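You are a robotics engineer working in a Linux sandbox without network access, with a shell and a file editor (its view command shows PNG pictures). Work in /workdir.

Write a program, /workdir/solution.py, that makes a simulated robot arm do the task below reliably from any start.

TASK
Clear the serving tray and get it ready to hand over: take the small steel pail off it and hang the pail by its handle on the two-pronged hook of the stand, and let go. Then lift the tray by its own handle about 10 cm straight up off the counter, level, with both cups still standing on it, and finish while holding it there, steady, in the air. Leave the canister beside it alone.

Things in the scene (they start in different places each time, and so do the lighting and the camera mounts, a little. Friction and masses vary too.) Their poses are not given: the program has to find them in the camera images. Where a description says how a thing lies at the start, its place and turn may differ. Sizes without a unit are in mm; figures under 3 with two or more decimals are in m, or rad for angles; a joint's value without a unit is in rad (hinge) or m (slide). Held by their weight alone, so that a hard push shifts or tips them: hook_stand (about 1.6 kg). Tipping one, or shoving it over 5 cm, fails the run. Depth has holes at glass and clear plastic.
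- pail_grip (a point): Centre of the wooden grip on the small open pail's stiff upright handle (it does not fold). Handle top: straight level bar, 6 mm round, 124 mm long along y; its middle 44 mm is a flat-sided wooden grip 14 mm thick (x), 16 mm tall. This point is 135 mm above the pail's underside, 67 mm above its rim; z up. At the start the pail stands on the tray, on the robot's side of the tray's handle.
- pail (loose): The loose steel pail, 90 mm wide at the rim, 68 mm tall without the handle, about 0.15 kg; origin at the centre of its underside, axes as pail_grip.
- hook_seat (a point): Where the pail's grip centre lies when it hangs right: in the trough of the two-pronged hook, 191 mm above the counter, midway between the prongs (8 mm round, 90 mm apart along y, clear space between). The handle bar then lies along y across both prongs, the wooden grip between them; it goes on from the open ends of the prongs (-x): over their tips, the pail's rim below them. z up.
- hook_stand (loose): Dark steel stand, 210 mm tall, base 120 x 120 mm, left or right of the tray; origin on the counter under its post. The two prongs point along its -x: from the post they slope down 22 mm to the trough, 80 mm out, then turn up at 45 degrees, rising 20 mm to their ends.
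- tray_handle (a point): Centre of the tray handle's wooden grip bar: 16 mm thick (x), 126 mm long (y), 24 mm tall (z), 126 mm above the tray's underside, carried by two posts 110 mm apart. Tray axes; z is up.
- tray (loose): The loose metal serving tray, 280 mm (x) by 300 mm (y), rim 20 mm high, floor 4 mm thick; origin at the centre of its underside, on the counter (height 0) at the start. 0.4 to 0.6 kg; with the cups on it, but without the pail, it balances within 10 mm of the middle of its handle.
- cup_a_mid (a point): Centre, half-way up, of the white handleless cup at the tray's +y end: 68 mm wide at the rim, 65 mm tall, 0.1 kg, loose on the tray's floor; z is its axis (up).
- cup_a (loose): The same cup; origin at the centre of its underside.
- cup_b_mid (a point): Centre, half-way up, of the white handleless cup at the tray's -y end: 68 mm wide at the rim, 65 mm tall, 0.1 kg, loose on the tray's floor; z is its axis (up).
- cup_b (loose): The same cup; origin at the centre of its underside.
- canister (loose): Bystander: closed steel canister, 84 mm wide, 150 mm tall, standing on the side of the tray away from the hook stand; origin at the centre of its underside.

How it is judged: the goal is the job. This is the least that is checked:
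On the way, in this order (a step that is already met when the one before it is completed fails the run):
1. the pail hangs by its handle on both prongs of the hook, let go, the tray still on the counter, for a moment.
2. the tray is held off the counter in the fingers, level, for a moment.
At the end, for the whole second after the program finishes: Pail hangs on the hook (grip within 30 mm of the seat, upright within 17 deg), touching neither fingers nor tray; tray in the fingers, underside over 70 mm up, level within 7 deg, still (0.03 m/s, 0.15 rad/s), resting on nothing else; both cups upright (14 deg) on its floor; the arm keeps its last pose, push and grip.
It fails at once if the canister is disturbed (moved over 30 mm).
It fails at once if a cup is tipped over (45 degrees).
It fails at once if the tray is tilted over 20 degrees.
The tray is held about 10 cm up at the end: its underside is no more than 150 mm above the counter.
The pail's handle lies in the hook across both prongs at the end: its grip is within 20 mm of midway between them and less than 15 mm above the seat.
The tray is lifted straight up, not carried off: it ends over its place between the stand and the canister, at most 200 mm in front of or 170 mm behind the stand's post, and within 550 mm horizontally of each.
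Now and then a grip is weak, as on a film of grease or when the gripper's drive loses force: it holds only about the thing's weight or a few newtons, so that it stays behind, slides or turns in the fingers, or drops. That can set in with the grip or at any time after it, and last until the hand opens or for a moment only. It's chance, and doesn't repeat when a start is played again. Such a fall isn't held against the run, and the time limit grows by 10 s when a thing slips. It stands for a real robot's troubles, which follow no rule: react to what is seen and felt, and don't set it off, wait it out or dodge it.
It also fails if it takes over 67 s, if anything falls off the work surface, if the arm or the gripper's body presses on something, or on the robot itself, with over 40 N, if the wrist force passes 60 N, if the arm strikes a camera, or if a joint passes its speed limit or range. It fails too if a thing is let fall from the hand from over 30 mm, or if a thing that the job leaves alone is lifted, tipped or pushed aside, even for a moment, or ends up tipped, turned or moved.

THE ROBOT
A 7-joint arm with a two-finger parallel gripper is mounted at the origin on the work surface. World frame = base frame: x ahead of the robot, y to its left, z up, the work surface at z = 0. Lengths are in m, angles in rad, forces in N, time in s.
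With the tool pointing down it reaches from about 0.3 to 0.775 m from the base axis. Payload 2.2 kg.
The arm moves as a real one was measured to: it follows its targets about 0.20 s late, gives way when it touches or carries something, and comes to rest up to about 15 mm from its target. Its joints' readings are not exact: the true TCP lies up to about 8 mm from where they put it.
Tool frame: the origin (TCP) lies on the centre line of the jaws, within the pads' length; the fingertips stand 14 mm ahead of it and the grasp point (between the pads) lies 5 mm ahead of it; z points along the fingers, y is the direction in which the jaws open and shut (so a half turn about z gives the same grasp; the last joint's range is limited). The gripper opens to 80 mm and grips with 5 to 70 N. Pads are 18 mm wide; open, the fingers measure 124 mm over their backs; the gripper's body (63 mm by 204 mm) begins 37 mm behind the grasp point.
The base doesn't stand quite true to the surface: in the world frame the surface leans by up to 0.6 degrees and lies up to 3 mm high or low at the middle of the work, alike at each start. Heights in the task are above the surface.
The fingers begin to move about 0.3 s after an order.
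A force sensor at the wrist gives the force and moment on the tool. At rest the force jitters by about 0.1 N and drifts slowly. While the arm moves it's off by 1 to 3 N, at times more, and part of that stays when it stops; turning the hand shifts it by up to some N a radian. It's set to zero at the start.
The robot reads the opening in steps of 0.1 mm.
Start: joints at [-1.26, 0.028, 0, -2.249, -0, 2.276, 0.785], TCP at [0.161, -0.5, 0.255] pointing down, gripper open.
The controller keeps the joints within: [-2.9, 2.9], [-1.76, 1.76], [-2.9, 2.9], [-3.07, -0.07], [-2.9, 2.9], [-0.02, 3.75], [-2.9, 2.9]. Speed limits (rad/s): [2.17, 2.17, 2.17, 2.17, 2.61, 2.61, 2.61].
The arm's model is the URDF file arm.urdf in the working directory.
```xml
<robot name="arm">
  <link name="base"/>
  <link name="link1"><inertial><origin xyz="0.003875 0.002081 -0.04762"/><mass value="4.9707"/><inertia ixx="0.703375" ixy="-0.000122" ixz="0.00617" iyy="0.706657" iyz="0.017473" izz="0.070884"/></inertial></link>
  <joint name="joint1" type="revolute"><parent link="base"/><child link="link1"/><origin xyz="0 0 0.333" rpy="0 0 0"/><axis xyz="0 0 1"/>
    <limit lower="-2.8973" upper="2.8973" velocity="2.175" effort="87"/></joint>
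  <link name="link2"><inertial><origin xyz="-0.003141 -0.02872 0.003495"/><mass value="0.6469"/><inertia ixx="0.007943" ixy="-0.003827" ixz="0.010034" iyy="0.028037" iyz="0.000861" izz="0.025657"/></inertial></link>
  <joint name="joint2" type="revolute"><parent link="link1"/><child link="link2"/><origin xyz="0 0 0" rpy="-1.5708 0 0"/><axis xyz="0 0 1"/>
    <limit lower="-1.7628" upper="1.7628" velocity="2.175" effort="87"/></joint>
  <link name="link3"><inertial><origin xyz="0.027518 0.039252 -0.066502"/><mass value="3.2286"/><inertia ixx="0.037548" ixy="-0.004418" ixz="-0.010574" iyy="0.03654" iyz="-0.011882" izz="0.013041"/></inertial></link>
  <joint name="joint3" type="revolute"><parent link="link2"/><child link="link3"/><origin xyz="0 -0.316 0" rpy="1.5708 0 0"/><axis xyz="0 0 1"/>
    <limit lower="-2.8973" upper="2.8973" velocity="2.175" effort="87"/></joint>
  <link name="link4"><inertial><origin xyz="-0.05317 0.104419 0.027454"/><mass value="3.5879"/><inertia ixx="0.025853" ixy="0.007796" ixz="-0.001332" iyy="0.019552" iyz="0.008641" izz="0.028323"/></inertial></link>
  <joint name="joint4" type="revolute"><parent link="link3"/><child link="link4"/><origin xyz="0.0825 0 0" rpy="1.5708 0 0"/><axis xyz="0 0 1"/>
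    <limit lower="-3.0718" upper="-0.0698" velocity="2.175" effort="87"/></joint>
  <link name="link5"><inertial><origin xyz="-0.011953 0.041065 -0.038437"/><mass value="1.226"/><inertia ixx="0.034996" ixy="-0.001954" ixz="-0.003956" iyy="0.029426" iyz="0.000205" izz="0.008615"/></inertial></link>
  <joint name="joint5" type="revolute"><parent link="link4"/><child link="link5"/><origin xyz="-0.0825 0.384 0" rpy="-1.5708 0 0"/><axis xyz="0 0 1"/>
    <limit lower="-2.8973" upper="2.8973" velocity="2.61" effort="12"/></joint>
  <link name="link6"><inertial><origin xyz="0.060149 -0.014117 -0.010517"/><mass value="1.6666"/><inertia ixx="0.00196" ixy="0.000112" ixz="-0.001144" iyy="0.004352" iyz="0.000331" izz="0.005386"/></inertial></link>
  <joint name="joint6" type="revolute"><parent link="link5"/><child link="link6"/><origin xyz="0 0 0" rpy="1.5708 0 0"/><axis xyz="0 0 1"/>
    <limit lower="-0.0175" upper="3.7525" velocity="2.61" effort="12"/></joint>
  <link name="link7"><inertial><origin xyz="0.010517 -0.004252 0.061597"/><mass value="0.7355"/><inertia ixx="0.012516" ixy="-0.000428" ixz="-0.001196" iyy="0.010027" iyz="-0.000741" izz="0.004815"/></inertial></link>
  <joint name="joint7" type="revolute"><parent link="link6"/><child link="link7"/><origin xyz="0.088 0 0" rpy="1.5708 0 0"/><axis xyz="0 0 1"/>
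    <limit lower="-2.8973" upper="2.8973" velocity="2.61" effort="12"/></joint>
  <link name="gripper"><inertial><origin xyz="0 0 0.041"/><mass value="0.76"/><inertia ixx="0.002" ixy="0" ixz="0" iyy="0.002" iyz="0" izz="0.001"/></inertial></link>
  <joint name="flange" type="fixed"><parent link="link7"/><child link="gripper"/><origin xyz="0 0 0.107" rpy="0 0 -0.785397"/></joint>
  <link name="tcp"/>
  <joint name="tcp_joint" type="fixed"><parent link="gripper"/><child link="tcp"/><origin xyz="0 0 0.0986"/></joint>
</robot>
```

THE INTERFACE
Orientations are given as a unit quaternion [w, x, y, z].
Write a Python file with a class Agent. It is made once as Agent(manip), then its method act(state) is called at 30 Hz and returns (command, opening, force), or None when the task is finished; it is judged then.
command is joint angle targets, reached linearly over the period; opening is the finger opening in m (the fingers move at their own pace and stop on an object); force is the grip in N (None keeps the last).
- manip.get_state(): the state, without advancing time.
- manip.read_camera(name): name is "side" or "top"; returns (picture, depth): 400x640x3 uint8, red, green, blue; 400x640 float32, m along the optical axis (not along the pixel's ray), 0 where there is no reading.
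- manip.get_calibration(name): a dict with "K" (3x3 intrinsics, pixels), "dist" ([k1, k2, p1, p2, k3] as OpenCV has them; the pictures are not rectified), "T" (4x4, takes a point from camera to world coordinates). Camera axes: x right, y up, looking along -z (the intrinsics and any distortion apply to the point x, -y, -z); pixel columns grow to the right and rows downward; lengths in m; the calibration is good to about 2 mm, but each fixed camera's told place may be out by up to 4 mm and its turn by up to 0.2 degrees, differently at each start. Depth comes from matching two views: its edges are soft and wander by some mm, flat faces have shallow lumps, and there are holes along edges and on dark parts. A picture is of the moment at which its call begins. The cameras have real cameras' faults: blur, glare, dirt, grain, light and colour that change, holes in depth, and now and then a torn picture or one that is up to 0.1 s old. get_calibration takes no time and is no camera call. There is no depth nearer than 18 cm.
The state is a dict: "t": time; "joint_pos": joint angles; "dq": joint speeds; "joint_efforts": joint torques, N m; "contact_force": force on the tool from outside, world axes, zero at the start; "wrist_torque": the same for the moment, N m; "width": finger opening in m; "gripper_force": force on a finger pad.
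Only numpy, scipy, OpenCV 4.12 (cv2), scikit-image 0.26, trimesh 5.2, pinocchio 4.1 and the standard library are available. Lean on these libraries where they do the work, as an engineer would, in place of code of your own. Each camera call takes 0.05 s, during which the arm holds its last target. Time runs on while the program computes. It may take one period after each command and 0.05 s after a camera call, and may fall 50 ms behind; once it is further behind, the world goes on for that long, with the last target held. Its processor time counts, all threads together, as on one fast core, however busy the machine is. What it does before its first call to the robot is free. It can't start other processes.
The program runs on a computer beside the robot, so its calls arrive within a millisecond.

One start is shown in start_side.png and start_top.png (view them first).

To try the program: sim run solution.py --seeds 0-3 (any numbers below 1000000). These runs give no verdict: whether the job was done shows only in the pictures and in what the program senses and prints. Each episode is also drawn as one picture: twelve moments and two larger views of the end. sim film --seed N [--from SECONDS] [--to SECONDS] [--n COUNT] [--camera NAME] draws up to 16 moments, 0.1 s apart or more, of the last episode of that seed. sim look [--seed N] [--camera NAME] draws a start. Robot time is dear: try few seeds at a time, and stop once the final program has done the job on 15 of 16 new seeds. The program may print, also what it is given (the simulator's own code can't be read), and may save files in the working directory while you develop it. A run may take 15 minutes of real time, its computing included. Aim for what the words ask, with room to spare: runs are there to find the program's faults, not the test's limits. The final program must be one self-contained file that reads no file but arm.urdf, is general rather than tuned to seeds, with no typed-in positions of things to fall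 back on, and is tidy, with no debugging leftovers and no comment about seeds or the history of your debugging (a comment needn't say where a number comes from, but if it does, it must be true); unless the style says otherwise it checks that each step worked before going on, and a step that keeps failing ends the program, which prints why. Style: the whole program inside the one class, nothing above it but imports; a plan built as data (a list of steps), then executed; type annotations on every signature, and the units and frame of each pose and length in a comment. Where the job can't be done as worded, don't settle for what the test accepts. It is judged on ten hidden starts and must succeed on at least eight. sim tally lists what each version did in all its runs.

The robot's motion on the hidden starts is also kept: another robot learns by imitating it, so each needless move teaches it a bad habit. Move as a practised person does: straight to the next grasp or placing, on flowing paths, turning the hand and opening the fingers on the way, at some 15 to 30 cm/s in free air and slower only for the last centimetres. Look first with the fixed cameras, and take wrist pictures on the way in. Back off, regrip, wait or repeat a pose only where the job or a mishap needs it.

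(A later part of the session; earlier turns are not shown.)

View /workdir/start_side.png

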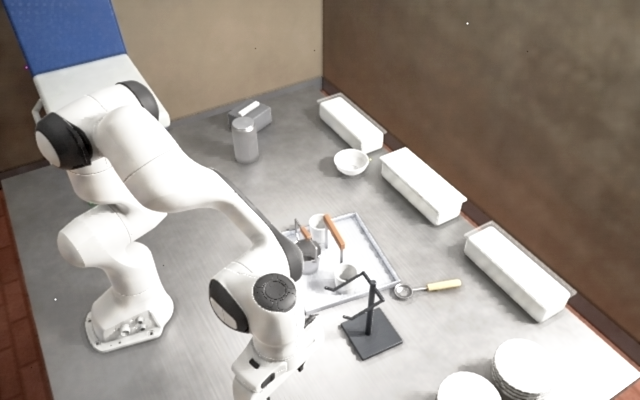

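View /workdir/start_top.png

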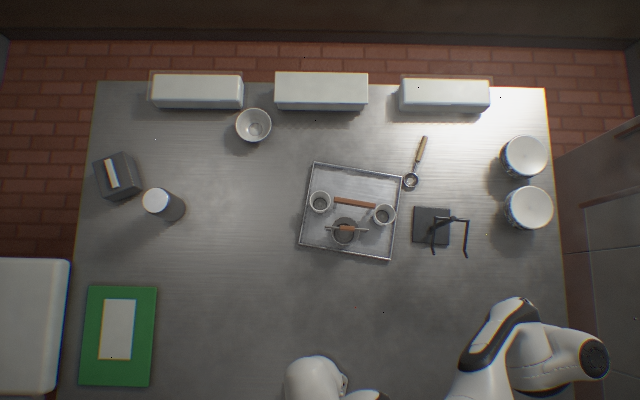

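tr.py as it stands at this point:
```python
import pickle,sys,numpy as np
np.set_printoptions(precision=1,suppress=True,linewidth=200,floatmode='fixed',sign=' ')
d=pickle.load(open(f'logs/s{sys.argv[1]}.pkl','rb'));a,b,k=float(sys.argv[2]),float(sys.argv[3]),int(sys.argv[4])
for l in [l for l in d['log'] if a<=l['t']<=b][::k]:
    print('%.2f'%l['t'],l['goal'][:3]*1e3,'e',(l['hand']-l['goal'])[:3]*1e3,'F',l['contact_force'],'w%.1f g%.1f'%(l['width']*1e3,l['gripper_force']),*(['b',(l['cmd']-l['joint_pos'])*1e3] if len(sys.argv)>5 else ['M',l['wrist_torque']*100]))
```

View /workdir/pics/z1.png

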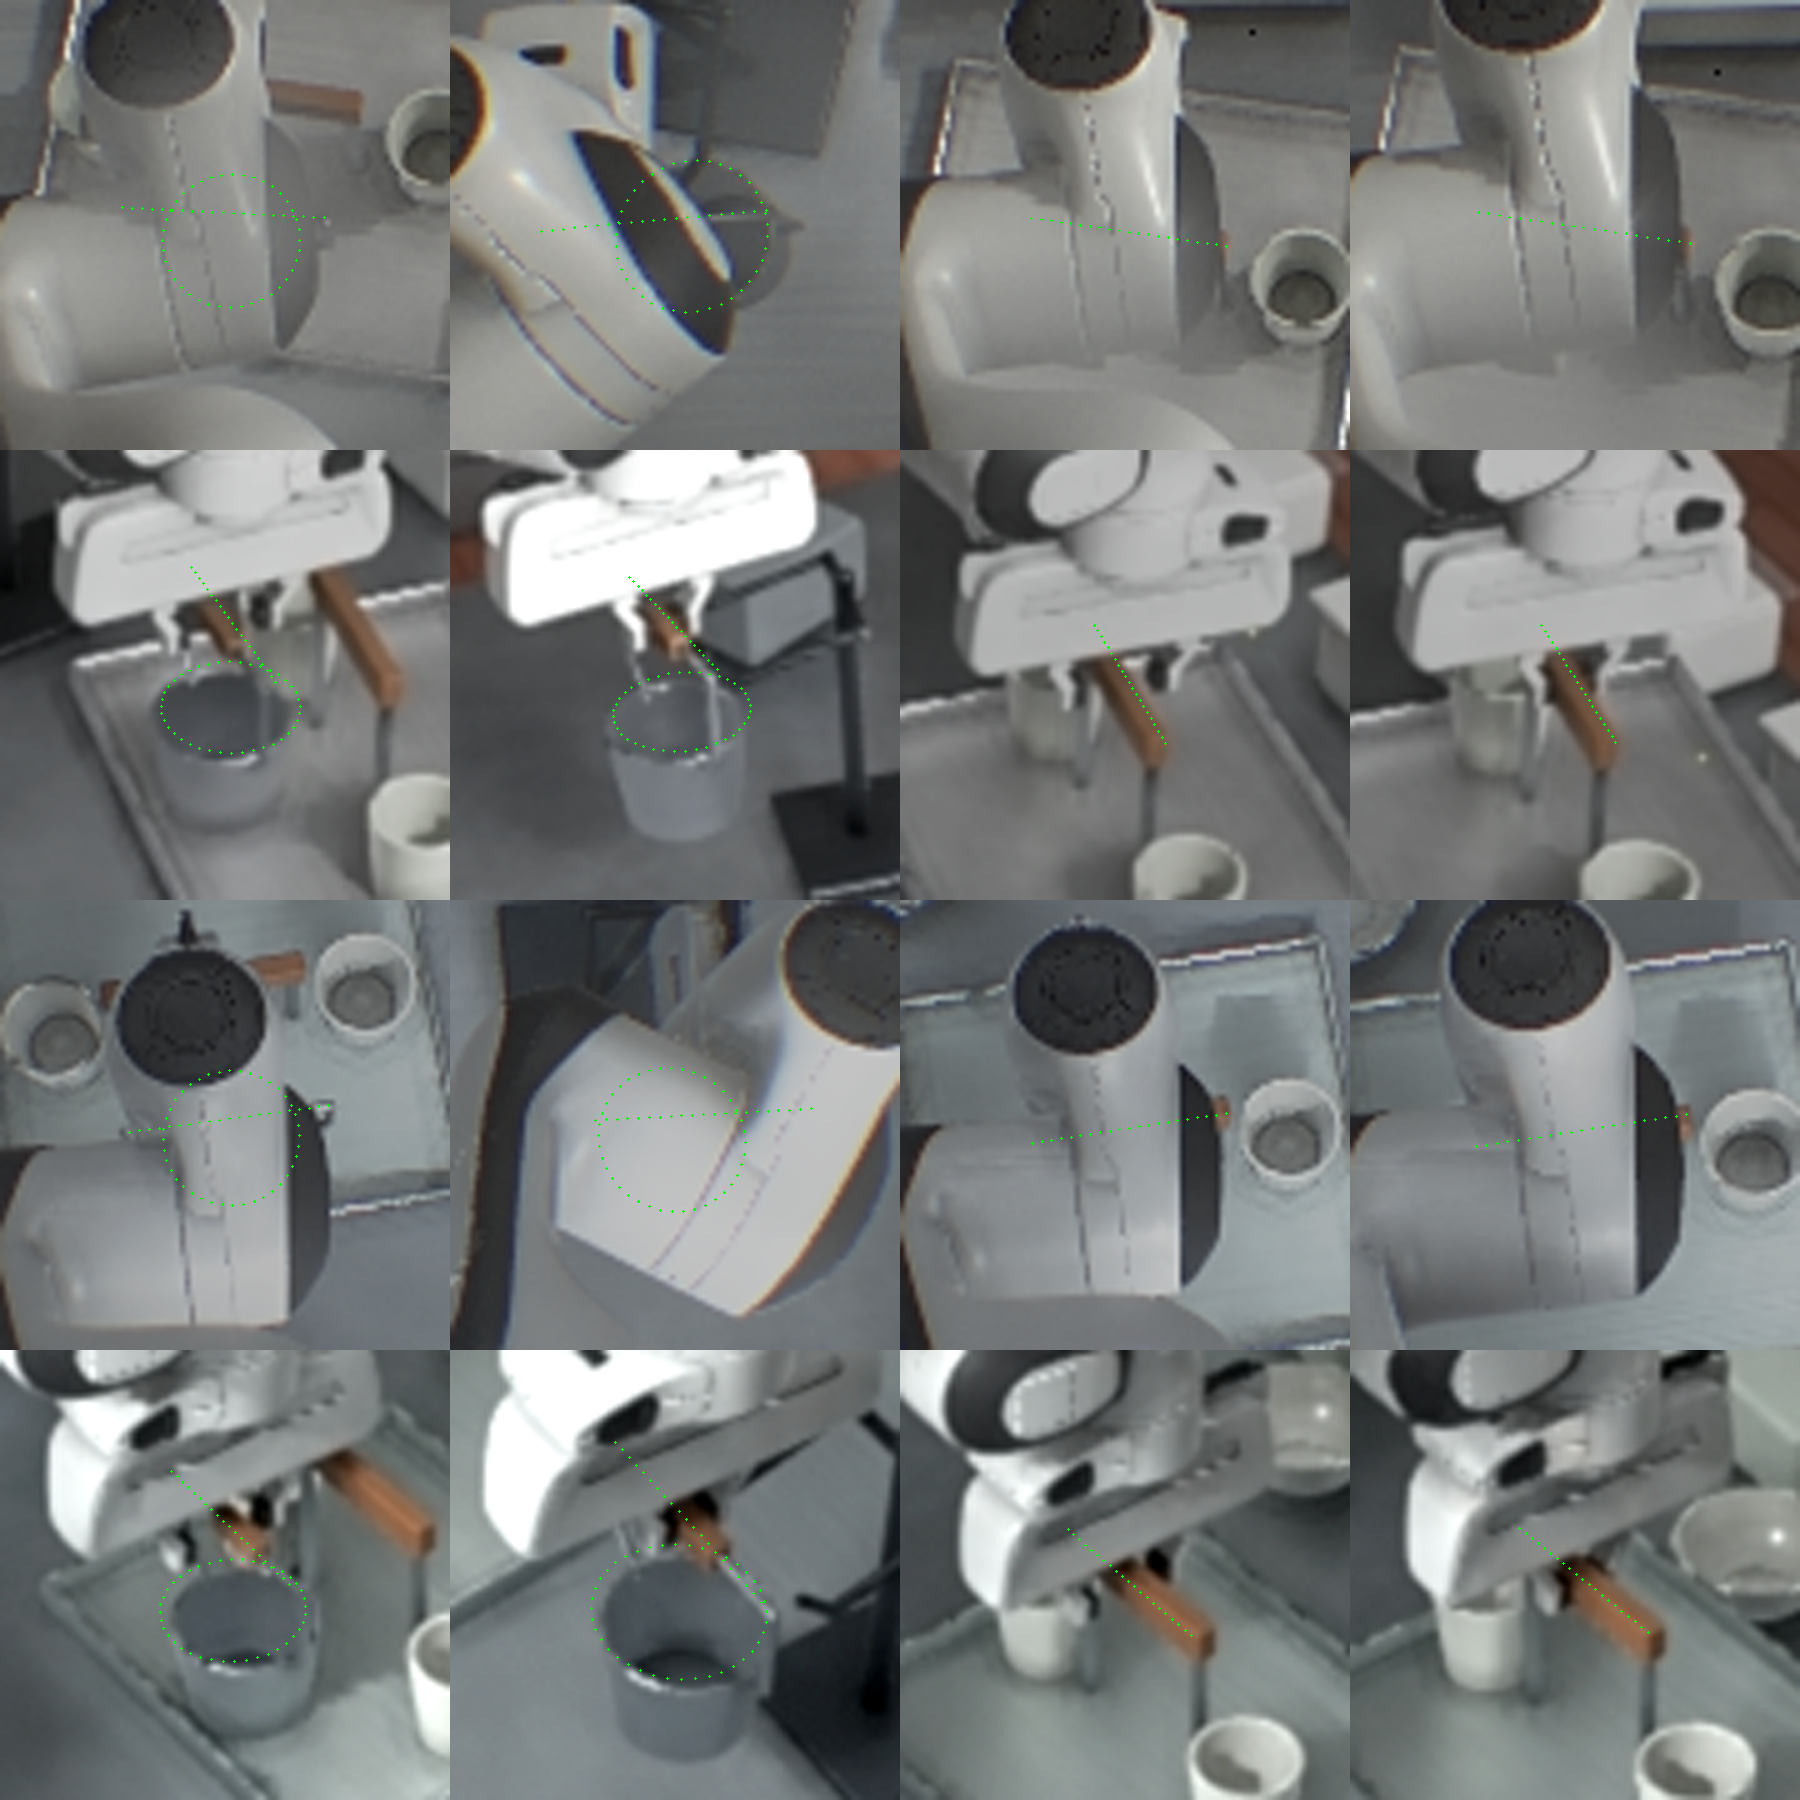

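```bash
cd /workdir; python tr.py 0 8 17 3; sim film --seed 0 --from 12 --to 17.5 --n 12 --camera side
```

View /workdir/pics/film_8_1.png

```text
8.03 [ 541.3  169.4  230.5] e [ 41.7 -46.7   0.7] F [ -3.0 -11.0  -1.2] w13.8 g39.8 M [-50.8   5.1   9.0]
8.12 [ 523.4  191.0  230.4] e [ 44.9 -46.9   3.4] F [ -4.0 -10.4  -0.4] w13.8 g39.8 M [-42.1   5.5  10.3]
8.22 [ 505.5  212.5  230.3] e [ 43.3 -43.9   1.6] F [-4.0 -9.3 -0.7] w13.8 g39.8 M [-35.1  12.4  10.1]
8.32 [ 487.6  234.0  230.1] e [ 40.1 -41.3  -0.8] F [ -3.7 -11.4  -1.1] w13.8 g39.8 M [-31.5  15.6  11.9]
8.43 [ 469.7  255.5  230.0] e [ 37.9 -40.5  -2.1] F [ -4.0 -10.3  -1.0] w13.8 g39.8 M [-31.9  12.2  12.2]
8.53 [ 451.8  277.1  229.9] e [ 36.8 -41.5  -2.2] F [ -2.9 -11.5  -2.3] w13.8 g39.8 M [-116.2  -28.1   23.5]
8.62 [ 434.0  298.5  229.8] e [ 36.6 -44.9  -1.9] F [ -3.3 -12.8  -2.3] w13.8 g39.8 M [-58.7   6.9  12.6]
8.72 [ 418.8  318.3  229.7] e [ 33.7 -45.5  -1.4] F [ -2.3 -10.5  -0.7] w13.8 g39.8 M [-36.9  11.8  10.9]
8.82 [ 412.4  332.7  229.6] e [ 22.0 -38.8  -0.7] F [-3.6 -9.7 -3.2] w13.8 g39.8 M [-33.8  11.8  10.5]
8.93 [ 417.0  339.7  229.6] e [  0.9 -25.8   0.0] F [-5.1 -9.9 -0.9] w13.8 g39.8 M [-25.0  22.6  12.1]
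9.03 [ 426.4  341.7  229.6] e [-19.5 -12.5   0.6] F [-4.7 -9.0 -1.0] w13.8 g39.8 M [-14.1  29.3  10.7]
9.12 [ 432.5  342.1  229.6] e [-28.8  -6.6   1.8] F [-4.9 -9.3 -1.5] w13.8 g39.8 M [-21.2  34.7  11.9]
9.22 [ 434.2  342.3  229.6] e [-24.6  -7.0   4.1] F [ -4.3 -10.1  -2.1] w13.8 g39.8 M [-31.9  20.3  11.4]
9.32 [ 434.4  342.3  229.6] e [-15.6  -9.4   5.5] F [ -2.6 -10.4  -1.3] w13.8 g39.8 M [-38.2  10.0   8.8]
9.43 [ 434.4  342.3  229.6] e [ -9.1 -10.5   5.1] F [ -3.0 -10.4  -0.9] w13.8 g39.8 M [-40.1   9.7  10.2]
9.53 [ 434.4  342.3  229.6] e [-5.7 -9.6  3.6] F [ -3.2 -10.4  -1.8] w13.8 g39.8 M [-39.2  12.8  10.4]
9.62 [ 434.4  342.3  229.6] e [-3.6 -7.3  1.9] F [ -2.7 -10.4  -1.3] w13.8 g39.8 M [-39.4  14.6  10.4]
9.72 [ 434.4  342.3  229.6] e [-1.8 -4.5  0.3] F [ -3.6 -10.4  -2.1] w13.8 g39.8 M [-36.1  17.1  12.1]
9.82 [ 434.4  342.3  229.6] e [-0.3 -1.8 -0.9] F [ -3.0 -10.2  -1.7] w13.8 g39.8 M [-36.2  15.2   9.7]
9.93 [ 434.4  342.3  229.6] e [ 0.9  0.2 -1.7] F [ -3.3 -10.1  -1.7] w13.8 g39.8 M [-32.3  14.2  12.1]
10.03 [ 434.4  342.3  229.6] e [ 1.8  1.5 -2.1] F [ -3.4 -10.0  -2.1] w13.8 g39.8 M [-35.2  14.1  10.5]
10.12 [ 434.4  342.3  229.6] e [ 2.2  1.9 -2.0] F [ -3.3 -10.0  -1.8] w13.8 g39.8 M [-34.9  14.6  10.5]
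10.22 [ 434.4  342.3  229.6] e [ 2.3  1.8 -1.6] F [ -3.6 -10.1  -1.4] w13.8 g39.8 M [-36.7  14.4  11.8]
10.32 [ 434.4  342.3  229.6] e [ 2.3  1.4 -1.3] F [ -3.2 -10.3  -1.4] w13.8 g39.8 M [-34.7  13.2  11.7]
10.43 [ 434.4  342.3  229.6] e [ 2.3  1.1 -1.2] F [ -3.1 -10.3  -1.4] w13.8 g39.8 M [-34.3  13.5  11.1]
10.53 [ 434.4  342.3  229.6] e [ 2.2  0.8 -1.3] F [ -3.3 -10.3  -1.5] w13.8 g39.8 M [-34.8  13.1  11.7]
10.62 [ 434.4  342.3  229.6] e [ 2.0  0.6 -1.4] F [ -3.3 -10.3  -1.5] w13.8 g39.8 M [-35.0  13.4  10.1]
10.72 [ 434.4  342.3  229.6] e [ 1.9  0.5 -1.4] F [ -3.3 -10.4  -1.6] w13.8 g39.8 M [-36.1  14.2  12.1]
10.82 [ 434.4  342.3  229.6] e [ 1.9  0.5 -1.4] F [ -3.3 -10.4  -1.5] w13.8 g39.8 M [-35.4  13.0  11.9]
11.12 [ 435.1  342.3  229.6] e [ 1.1  0.5 -1.5] F [ -3.3 -10.3  -1.5] w13.8 g39.8 M [-34.0  13.0  11.1]
11.22 [ 438.3  342.5  229.6] e [-2.0  0.2 -1.5] F [ -3.2 -10.2  -1.4] w13.8 g39.8 M [-34.4  13.7  10.3]
11.32 [ 445.0  343.0  229.6] e [-8.5 -0.4 -1.3] F [ -3.8 -10.3  -1.7] w13.8 g39.8 M [-34.8  16.5  10.1]
11.43 [ 454.3  343.6  229.6] e [-16.4  -1.5  -0.3] F [ -3.7 -10.7  -2.4] w13.8 g39.8 M [-35.9  17.8  12.0]
11.53 [ 464.3  344.2  229.6] e [-22.6  -2.6   2.0] F [ -4.0 -10.5  -2.1] w13.8 g39.8 M [-37.5  19.5  11.4]
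11.62 [ 474.2  344.9  229.5] e [-26.0  -3.2   4.2] F [ -4.0 -10.7  -0.9] w13.8 g39.8 M [-36.2  18.6  11.0]
11.72 [ 482.9  345.4  228.6] e [-26.0  -3.5   6.2] F [ -3.4 -10.8  -0.7] w13.8 g39.8 M [-33.8  16.3  11.3]
11.82 [ 488.6  345.8  225.7] e [-21.9  -3.6   9.1] F [ -4.1 -10.6  -1.1] w13.8 g39.8 M [-35.7  14.1   9.8]
11.93 [ 490.9  346.0  220.2] e [-14.6  -3.5  12.9] F [ -2.5 -10.9  -1.0] w13.8 g39.8 M [-35.6  10.6  11.0]
12.03 [ 491.2  346.0  213.5] e [-7.2 -3.2 15.9] F [ -2.8 -10.8  -1.5] w13.8 g39.8 M [-35.7   4.8  10.2]
12.12 [ 491.2  346.0  206.5] e [-3.1 -3.2 16.8] F [ -2.4 -10.6  -1.3] w13.8 g39.8 M [-35.0   7.0  11.9]
12.22 [ 491.2  346.0  200.4] e [-2.1 -3.3 15.6] F [ -3.2 -10.4  -1.0] w13.8 g39.8 M [-32.8   9.6  12.0]
12.32 [ 491.2  346.0  196.4] e [-2.0 -3.2 12.2] F [-3.4 -9.8 -1.5] w13.8 g39.8 M [-32.5   9.2  10.8]
12.43 [ 491.2  346.0  194.8] e [-1.7 -2.7  7.2] F [-3.7 -9.8 -1.8] w13.8 g39.8 M [-34.0  12.2  12.2]
12.53 [ 491.2  346.0  194.6] e [-1.3 -2.1  4.6] F [ -6.0 -11.5   4.1] w13.8 g39.8 M [-74.1  67.4   5.7]
12.62 [ 491.2  346.0  194.6] e [-0.9 -1.4  5.2] F [ -4.4 -10.9   1.5] w13.8 g39.8 M [-54.9  35.9   8.2]
12.72 [ 491.2  346.0  194.6] e [-0.6 -0.8  5.3] F [ -4.4 -10.8   1.4] w13.8 g39.8 M [-53.1  34.9   7.7]
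12.82 [ 491.2  346.0  194.6] e [-0.0 -0.1  5.4] F [ -4.8 -10.9   2.0] w13.8 g39.8 M [-59.5  43.5   7.0]
12.93 [ 491.2  346.0  194.6] e [ 0.5  0.6  5.6] F [ -5.2 -11.3   2.6] w13.8 g39.8 M [-61.7  51.9   6.7]
13.03 [ 491.2  346.0  194.6] e [ 1.1  1.1  5.7] F [ -5.4 -11.6   3.4] w13.8 g39.8 M [-66.9  61.4   4.3]
13.12 [ 491.2  346.0  194.6] e [ 1.5  1.5  5.8] F [ -6.0 -11.5   4.4] w13.8 g39.8 M [-73.7  70.1   5.0]
13.22 [ 491.2  346.0  194.6] e [ 1.6  1.7  5.7] F [ -6.6 -11.9   5.6] w13.8 g39.8 M [-85.3  81.8   1.9]
13.32 [ 491.2  346.0  194.6] e [ 1.7  1.8  5.5] F [ -7.2 -12.3   7.2] w13.8 g39.8 M [-97.8  95.2   1.5]
13.43 [ 491.2  346.0  194.6] e [ 1.7  1.8  5.4] F [ -7.8 -12.4   8.8] w13.8 g39.8 M [-104.7  106.7   -0.8]
13.53 [ 491.2  346.0  194.6] e [ 1.7  1.8  5.3] F [ -8.3 -12.7  10.2] w13.8 g39.8 M [-113.0  118.4   -0.6]
13.62 [ 491.2  346.0  194.6] e [ 1.7  1.8  5.2] F [ -8.7 -12.8  11.2] w13.8 g39.8 M [-120.2  122.2   -1.1]
13.72 [ 491.2  346.0  194.6] e [ 1.7  1.8  5.1] F [ -8.8 -12.7  11.8] w13.8 g39.8 M [-117.1  122.3    0.2]
13.82 [ 491.2  346.0  194.6] e [ 1.6  1.7  5.1] F [ -8.5 -12.5  12.4] w13.8 g39.8 M [-113.8  119.3    0.0]
13.93 [ 491.2  346.0  194.6] e [ 1.6  1.7  5.1] F [ -8.3 -12.4  13.1] w13.8 g39.8 M [-112.6  116.2   -2.1]
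14.03 [ 491.2  346.0  194.6] e [ 1.5  1.7  5.0] F [ -8.3 -12.1  13.5] w13.8 g39.8 M [-108.3  111.8   -1.9]
14.12 [ 491.2  346.0  194.6] e [ 1.5  1.7  5.0] F [ -8.2 -11.9  14.0] w13.8 g39.8 M [-107.7  111.6   -0.8]
14.22 [ 491.2  346.0  194.4] e [ 1.5  1.7  5.2] F [ -8.0 -11.7  14.4] w13.8 g39.8 M [-105.7  108.8   -0.1]
14.32 [ 491.1  346.0  193.7] e [ 1.6  1.7  5.8] F [ -7.9 -11.7  14.7] w13.8 g39.8 M [-104.4  108.6    0.6]
14.43 [ 491.0  346.0  192.6] e [ 1.7  1.7  6.9] F [ -8.0 -11.7  15.2] w13.8 g39.8 M [-105.1  109.1    0.5]
14.53 [ 490.8  345.9  191.1] e [ 1.9  1.7  8.3] F [ -8.2 -11.8  16.2] w13.8 g39.8 M [-110.4  109.0    0.2]
14.62 [ 490.6  345.9  190.1] e [ 2.0  1.7  9.2] F [ -8.2 -11.9  17.0] w13.8 g39.8 M [-110.8  109.3   -1.7]
14.72 [ 490.6  345.9  190.1] e [ 2.0  1.7  9.2] F [ -8.2 -11.9  17.8] w13.8 g39.8 M [-114.2  109.1    1.0]
14.82 [ 490.6  345.9  190.1] e [ 2.0  1.7  9.2] F [ -8.1 -11.7  17.8] w13.8 g39.8 M [-112.8  108.0    1.1]
14.93 [ 490.6  345.9  190.1] e [ 2.0  1.7  9.2] F [ -8.0 -11.8  17.7] w13.8 g39.8 M [-112.8  108.4    0.3]
15.03 [ 490.6  345.9  190.1] e [ 0.5  0.4  2.2] F [ -3.9 -10.6   0.2] w20.0 g0.1 M [-34.6  17.7   9.4]
15.12 [ 490.6  345.9  190.1] e [ 0.7 -0.0 -7.6] F [ -4.8 -11.2  11.6] w29.4 g0.0 M [-58.8 -56.1   0.4]
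15.22 [ 490.6  345.9  190.2] e [ 1.8  0.3 -7.7] F [-3.6 -9.9  5.0] w39.4 g0.0 M [-29.8 -20.1  14.7]
15.32 [ 490.6  345.9  191.5] e [ 1.8  0.3 -9.1] F [ -3.8 -10.1   4.9] w44.3 g0.0 M [-32.0 -14.8  11.7]
15.43 [ 490.5  345.9  198.0] e [  1.9   0.3 -15.6] F [ -3.7 -10.2   5.0] w44.9 g0.0 M [-32.2 -16.5  11.7]
15.53 [ 490.3  345.9  211.5] e [  2.2   0.4 -29.1] F [ -3.4 -10.0   3.8] w45.0 g0.0 M [-27.5 -16.5  13.3]
15.62 [ 490.0  345.9  230.1] e [  2.4   0.3 -47.3] F [ -2.9 -10.1  -0.5] w45.0 g0.0 M [-35.9  13.1  12.2]
15.72 [ 490.6  344.4  248.8] e [  1.2   1.3 -62.3] F [ -2.8 -10.3  -1.4] w45.0 g0.0 M [-37.8  17.6  10.2]
15.82 [ 495.1  337.6  262.5] e [ -2.9   8.5 -63.2] F [-3.0 -9.9 -1.3] w45.0 g0.0 M [-37.9  15.2  10.8]
15.93 [ 505.5  322.6  268.7] e [-11.6  23.3 -49.3] F [-2.8 -9.3 -1.4] w45.0 g0.0 M [-30.5  15.7  10.8]
16.02 [ 520.1  301.5  269.4] e [-22.7  39.8 -29.0] F [-3.8 -9.7  0.8] w45.0 g0.0 M [-25.2  20.6  12.8]
16.12 [ 536.0  278.6  268.3] e [-31.0  49.8 -12.9] F [-3.7 -8.9  0.7] w45.0 g0.0 M [-23.7  24.0  10.2]
16.23 [ 552.0  255.7  267.2] e [-34.3  51.4  -5.1] F [-3.4 -9.8  0.3] w45.0 g0.0 M [-31.6  19.0   8.9]
16.32 [ 567.9  232.7  266.1] e [-35.2  48.0  -3.0] F [ -2.6 -10.1   0.0] w45.0 g0.0 M [-35.4  17.8   9.9]
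16.43 [ 583.9  209.7  265.0] e [-36.3  43.6  -2.2] F [ -4.9 -11.9   0.2] w45.0 g0.0 M [-40.7  15.4   9.4]
16.52 [ 599.9  186.8  263.8] e [-37.6  41.4  -1.4] F [-4.0 -9.4  0.4] w45.0 g0.0 M [-41.2  16.7   9.2]
16.62 [ 615.9  163.8  262.7] e [-39.0  41.4  -0.7] F [-3.8 -9.8 -0.9] w45.0 g0.0 M [-38.4  18.3  10.7]
16.73 [ 631.8  140.8  261.6] e [-40.2  42.7  -0.0] F [-4.1 -8.5 -0.4] w45.0 g0.0 M [-37.1  18.7  10.5]
16.82 [ 647.7  118.0  260.4] e [-40.9  44.1   0.6] F [-3.5 -8.7  0.9] w45.0 g0.0 M [-35.3  18.1  12.1]
16.93 [ 662.0   97.5  257.2] e [-39.7  42.8   3.1] F [-3.5 -9.8 -0.6] w45.0 g0.0 M [-35.1  18.9  10.0]
picture: /workdir/pics/part_0_0.png
```

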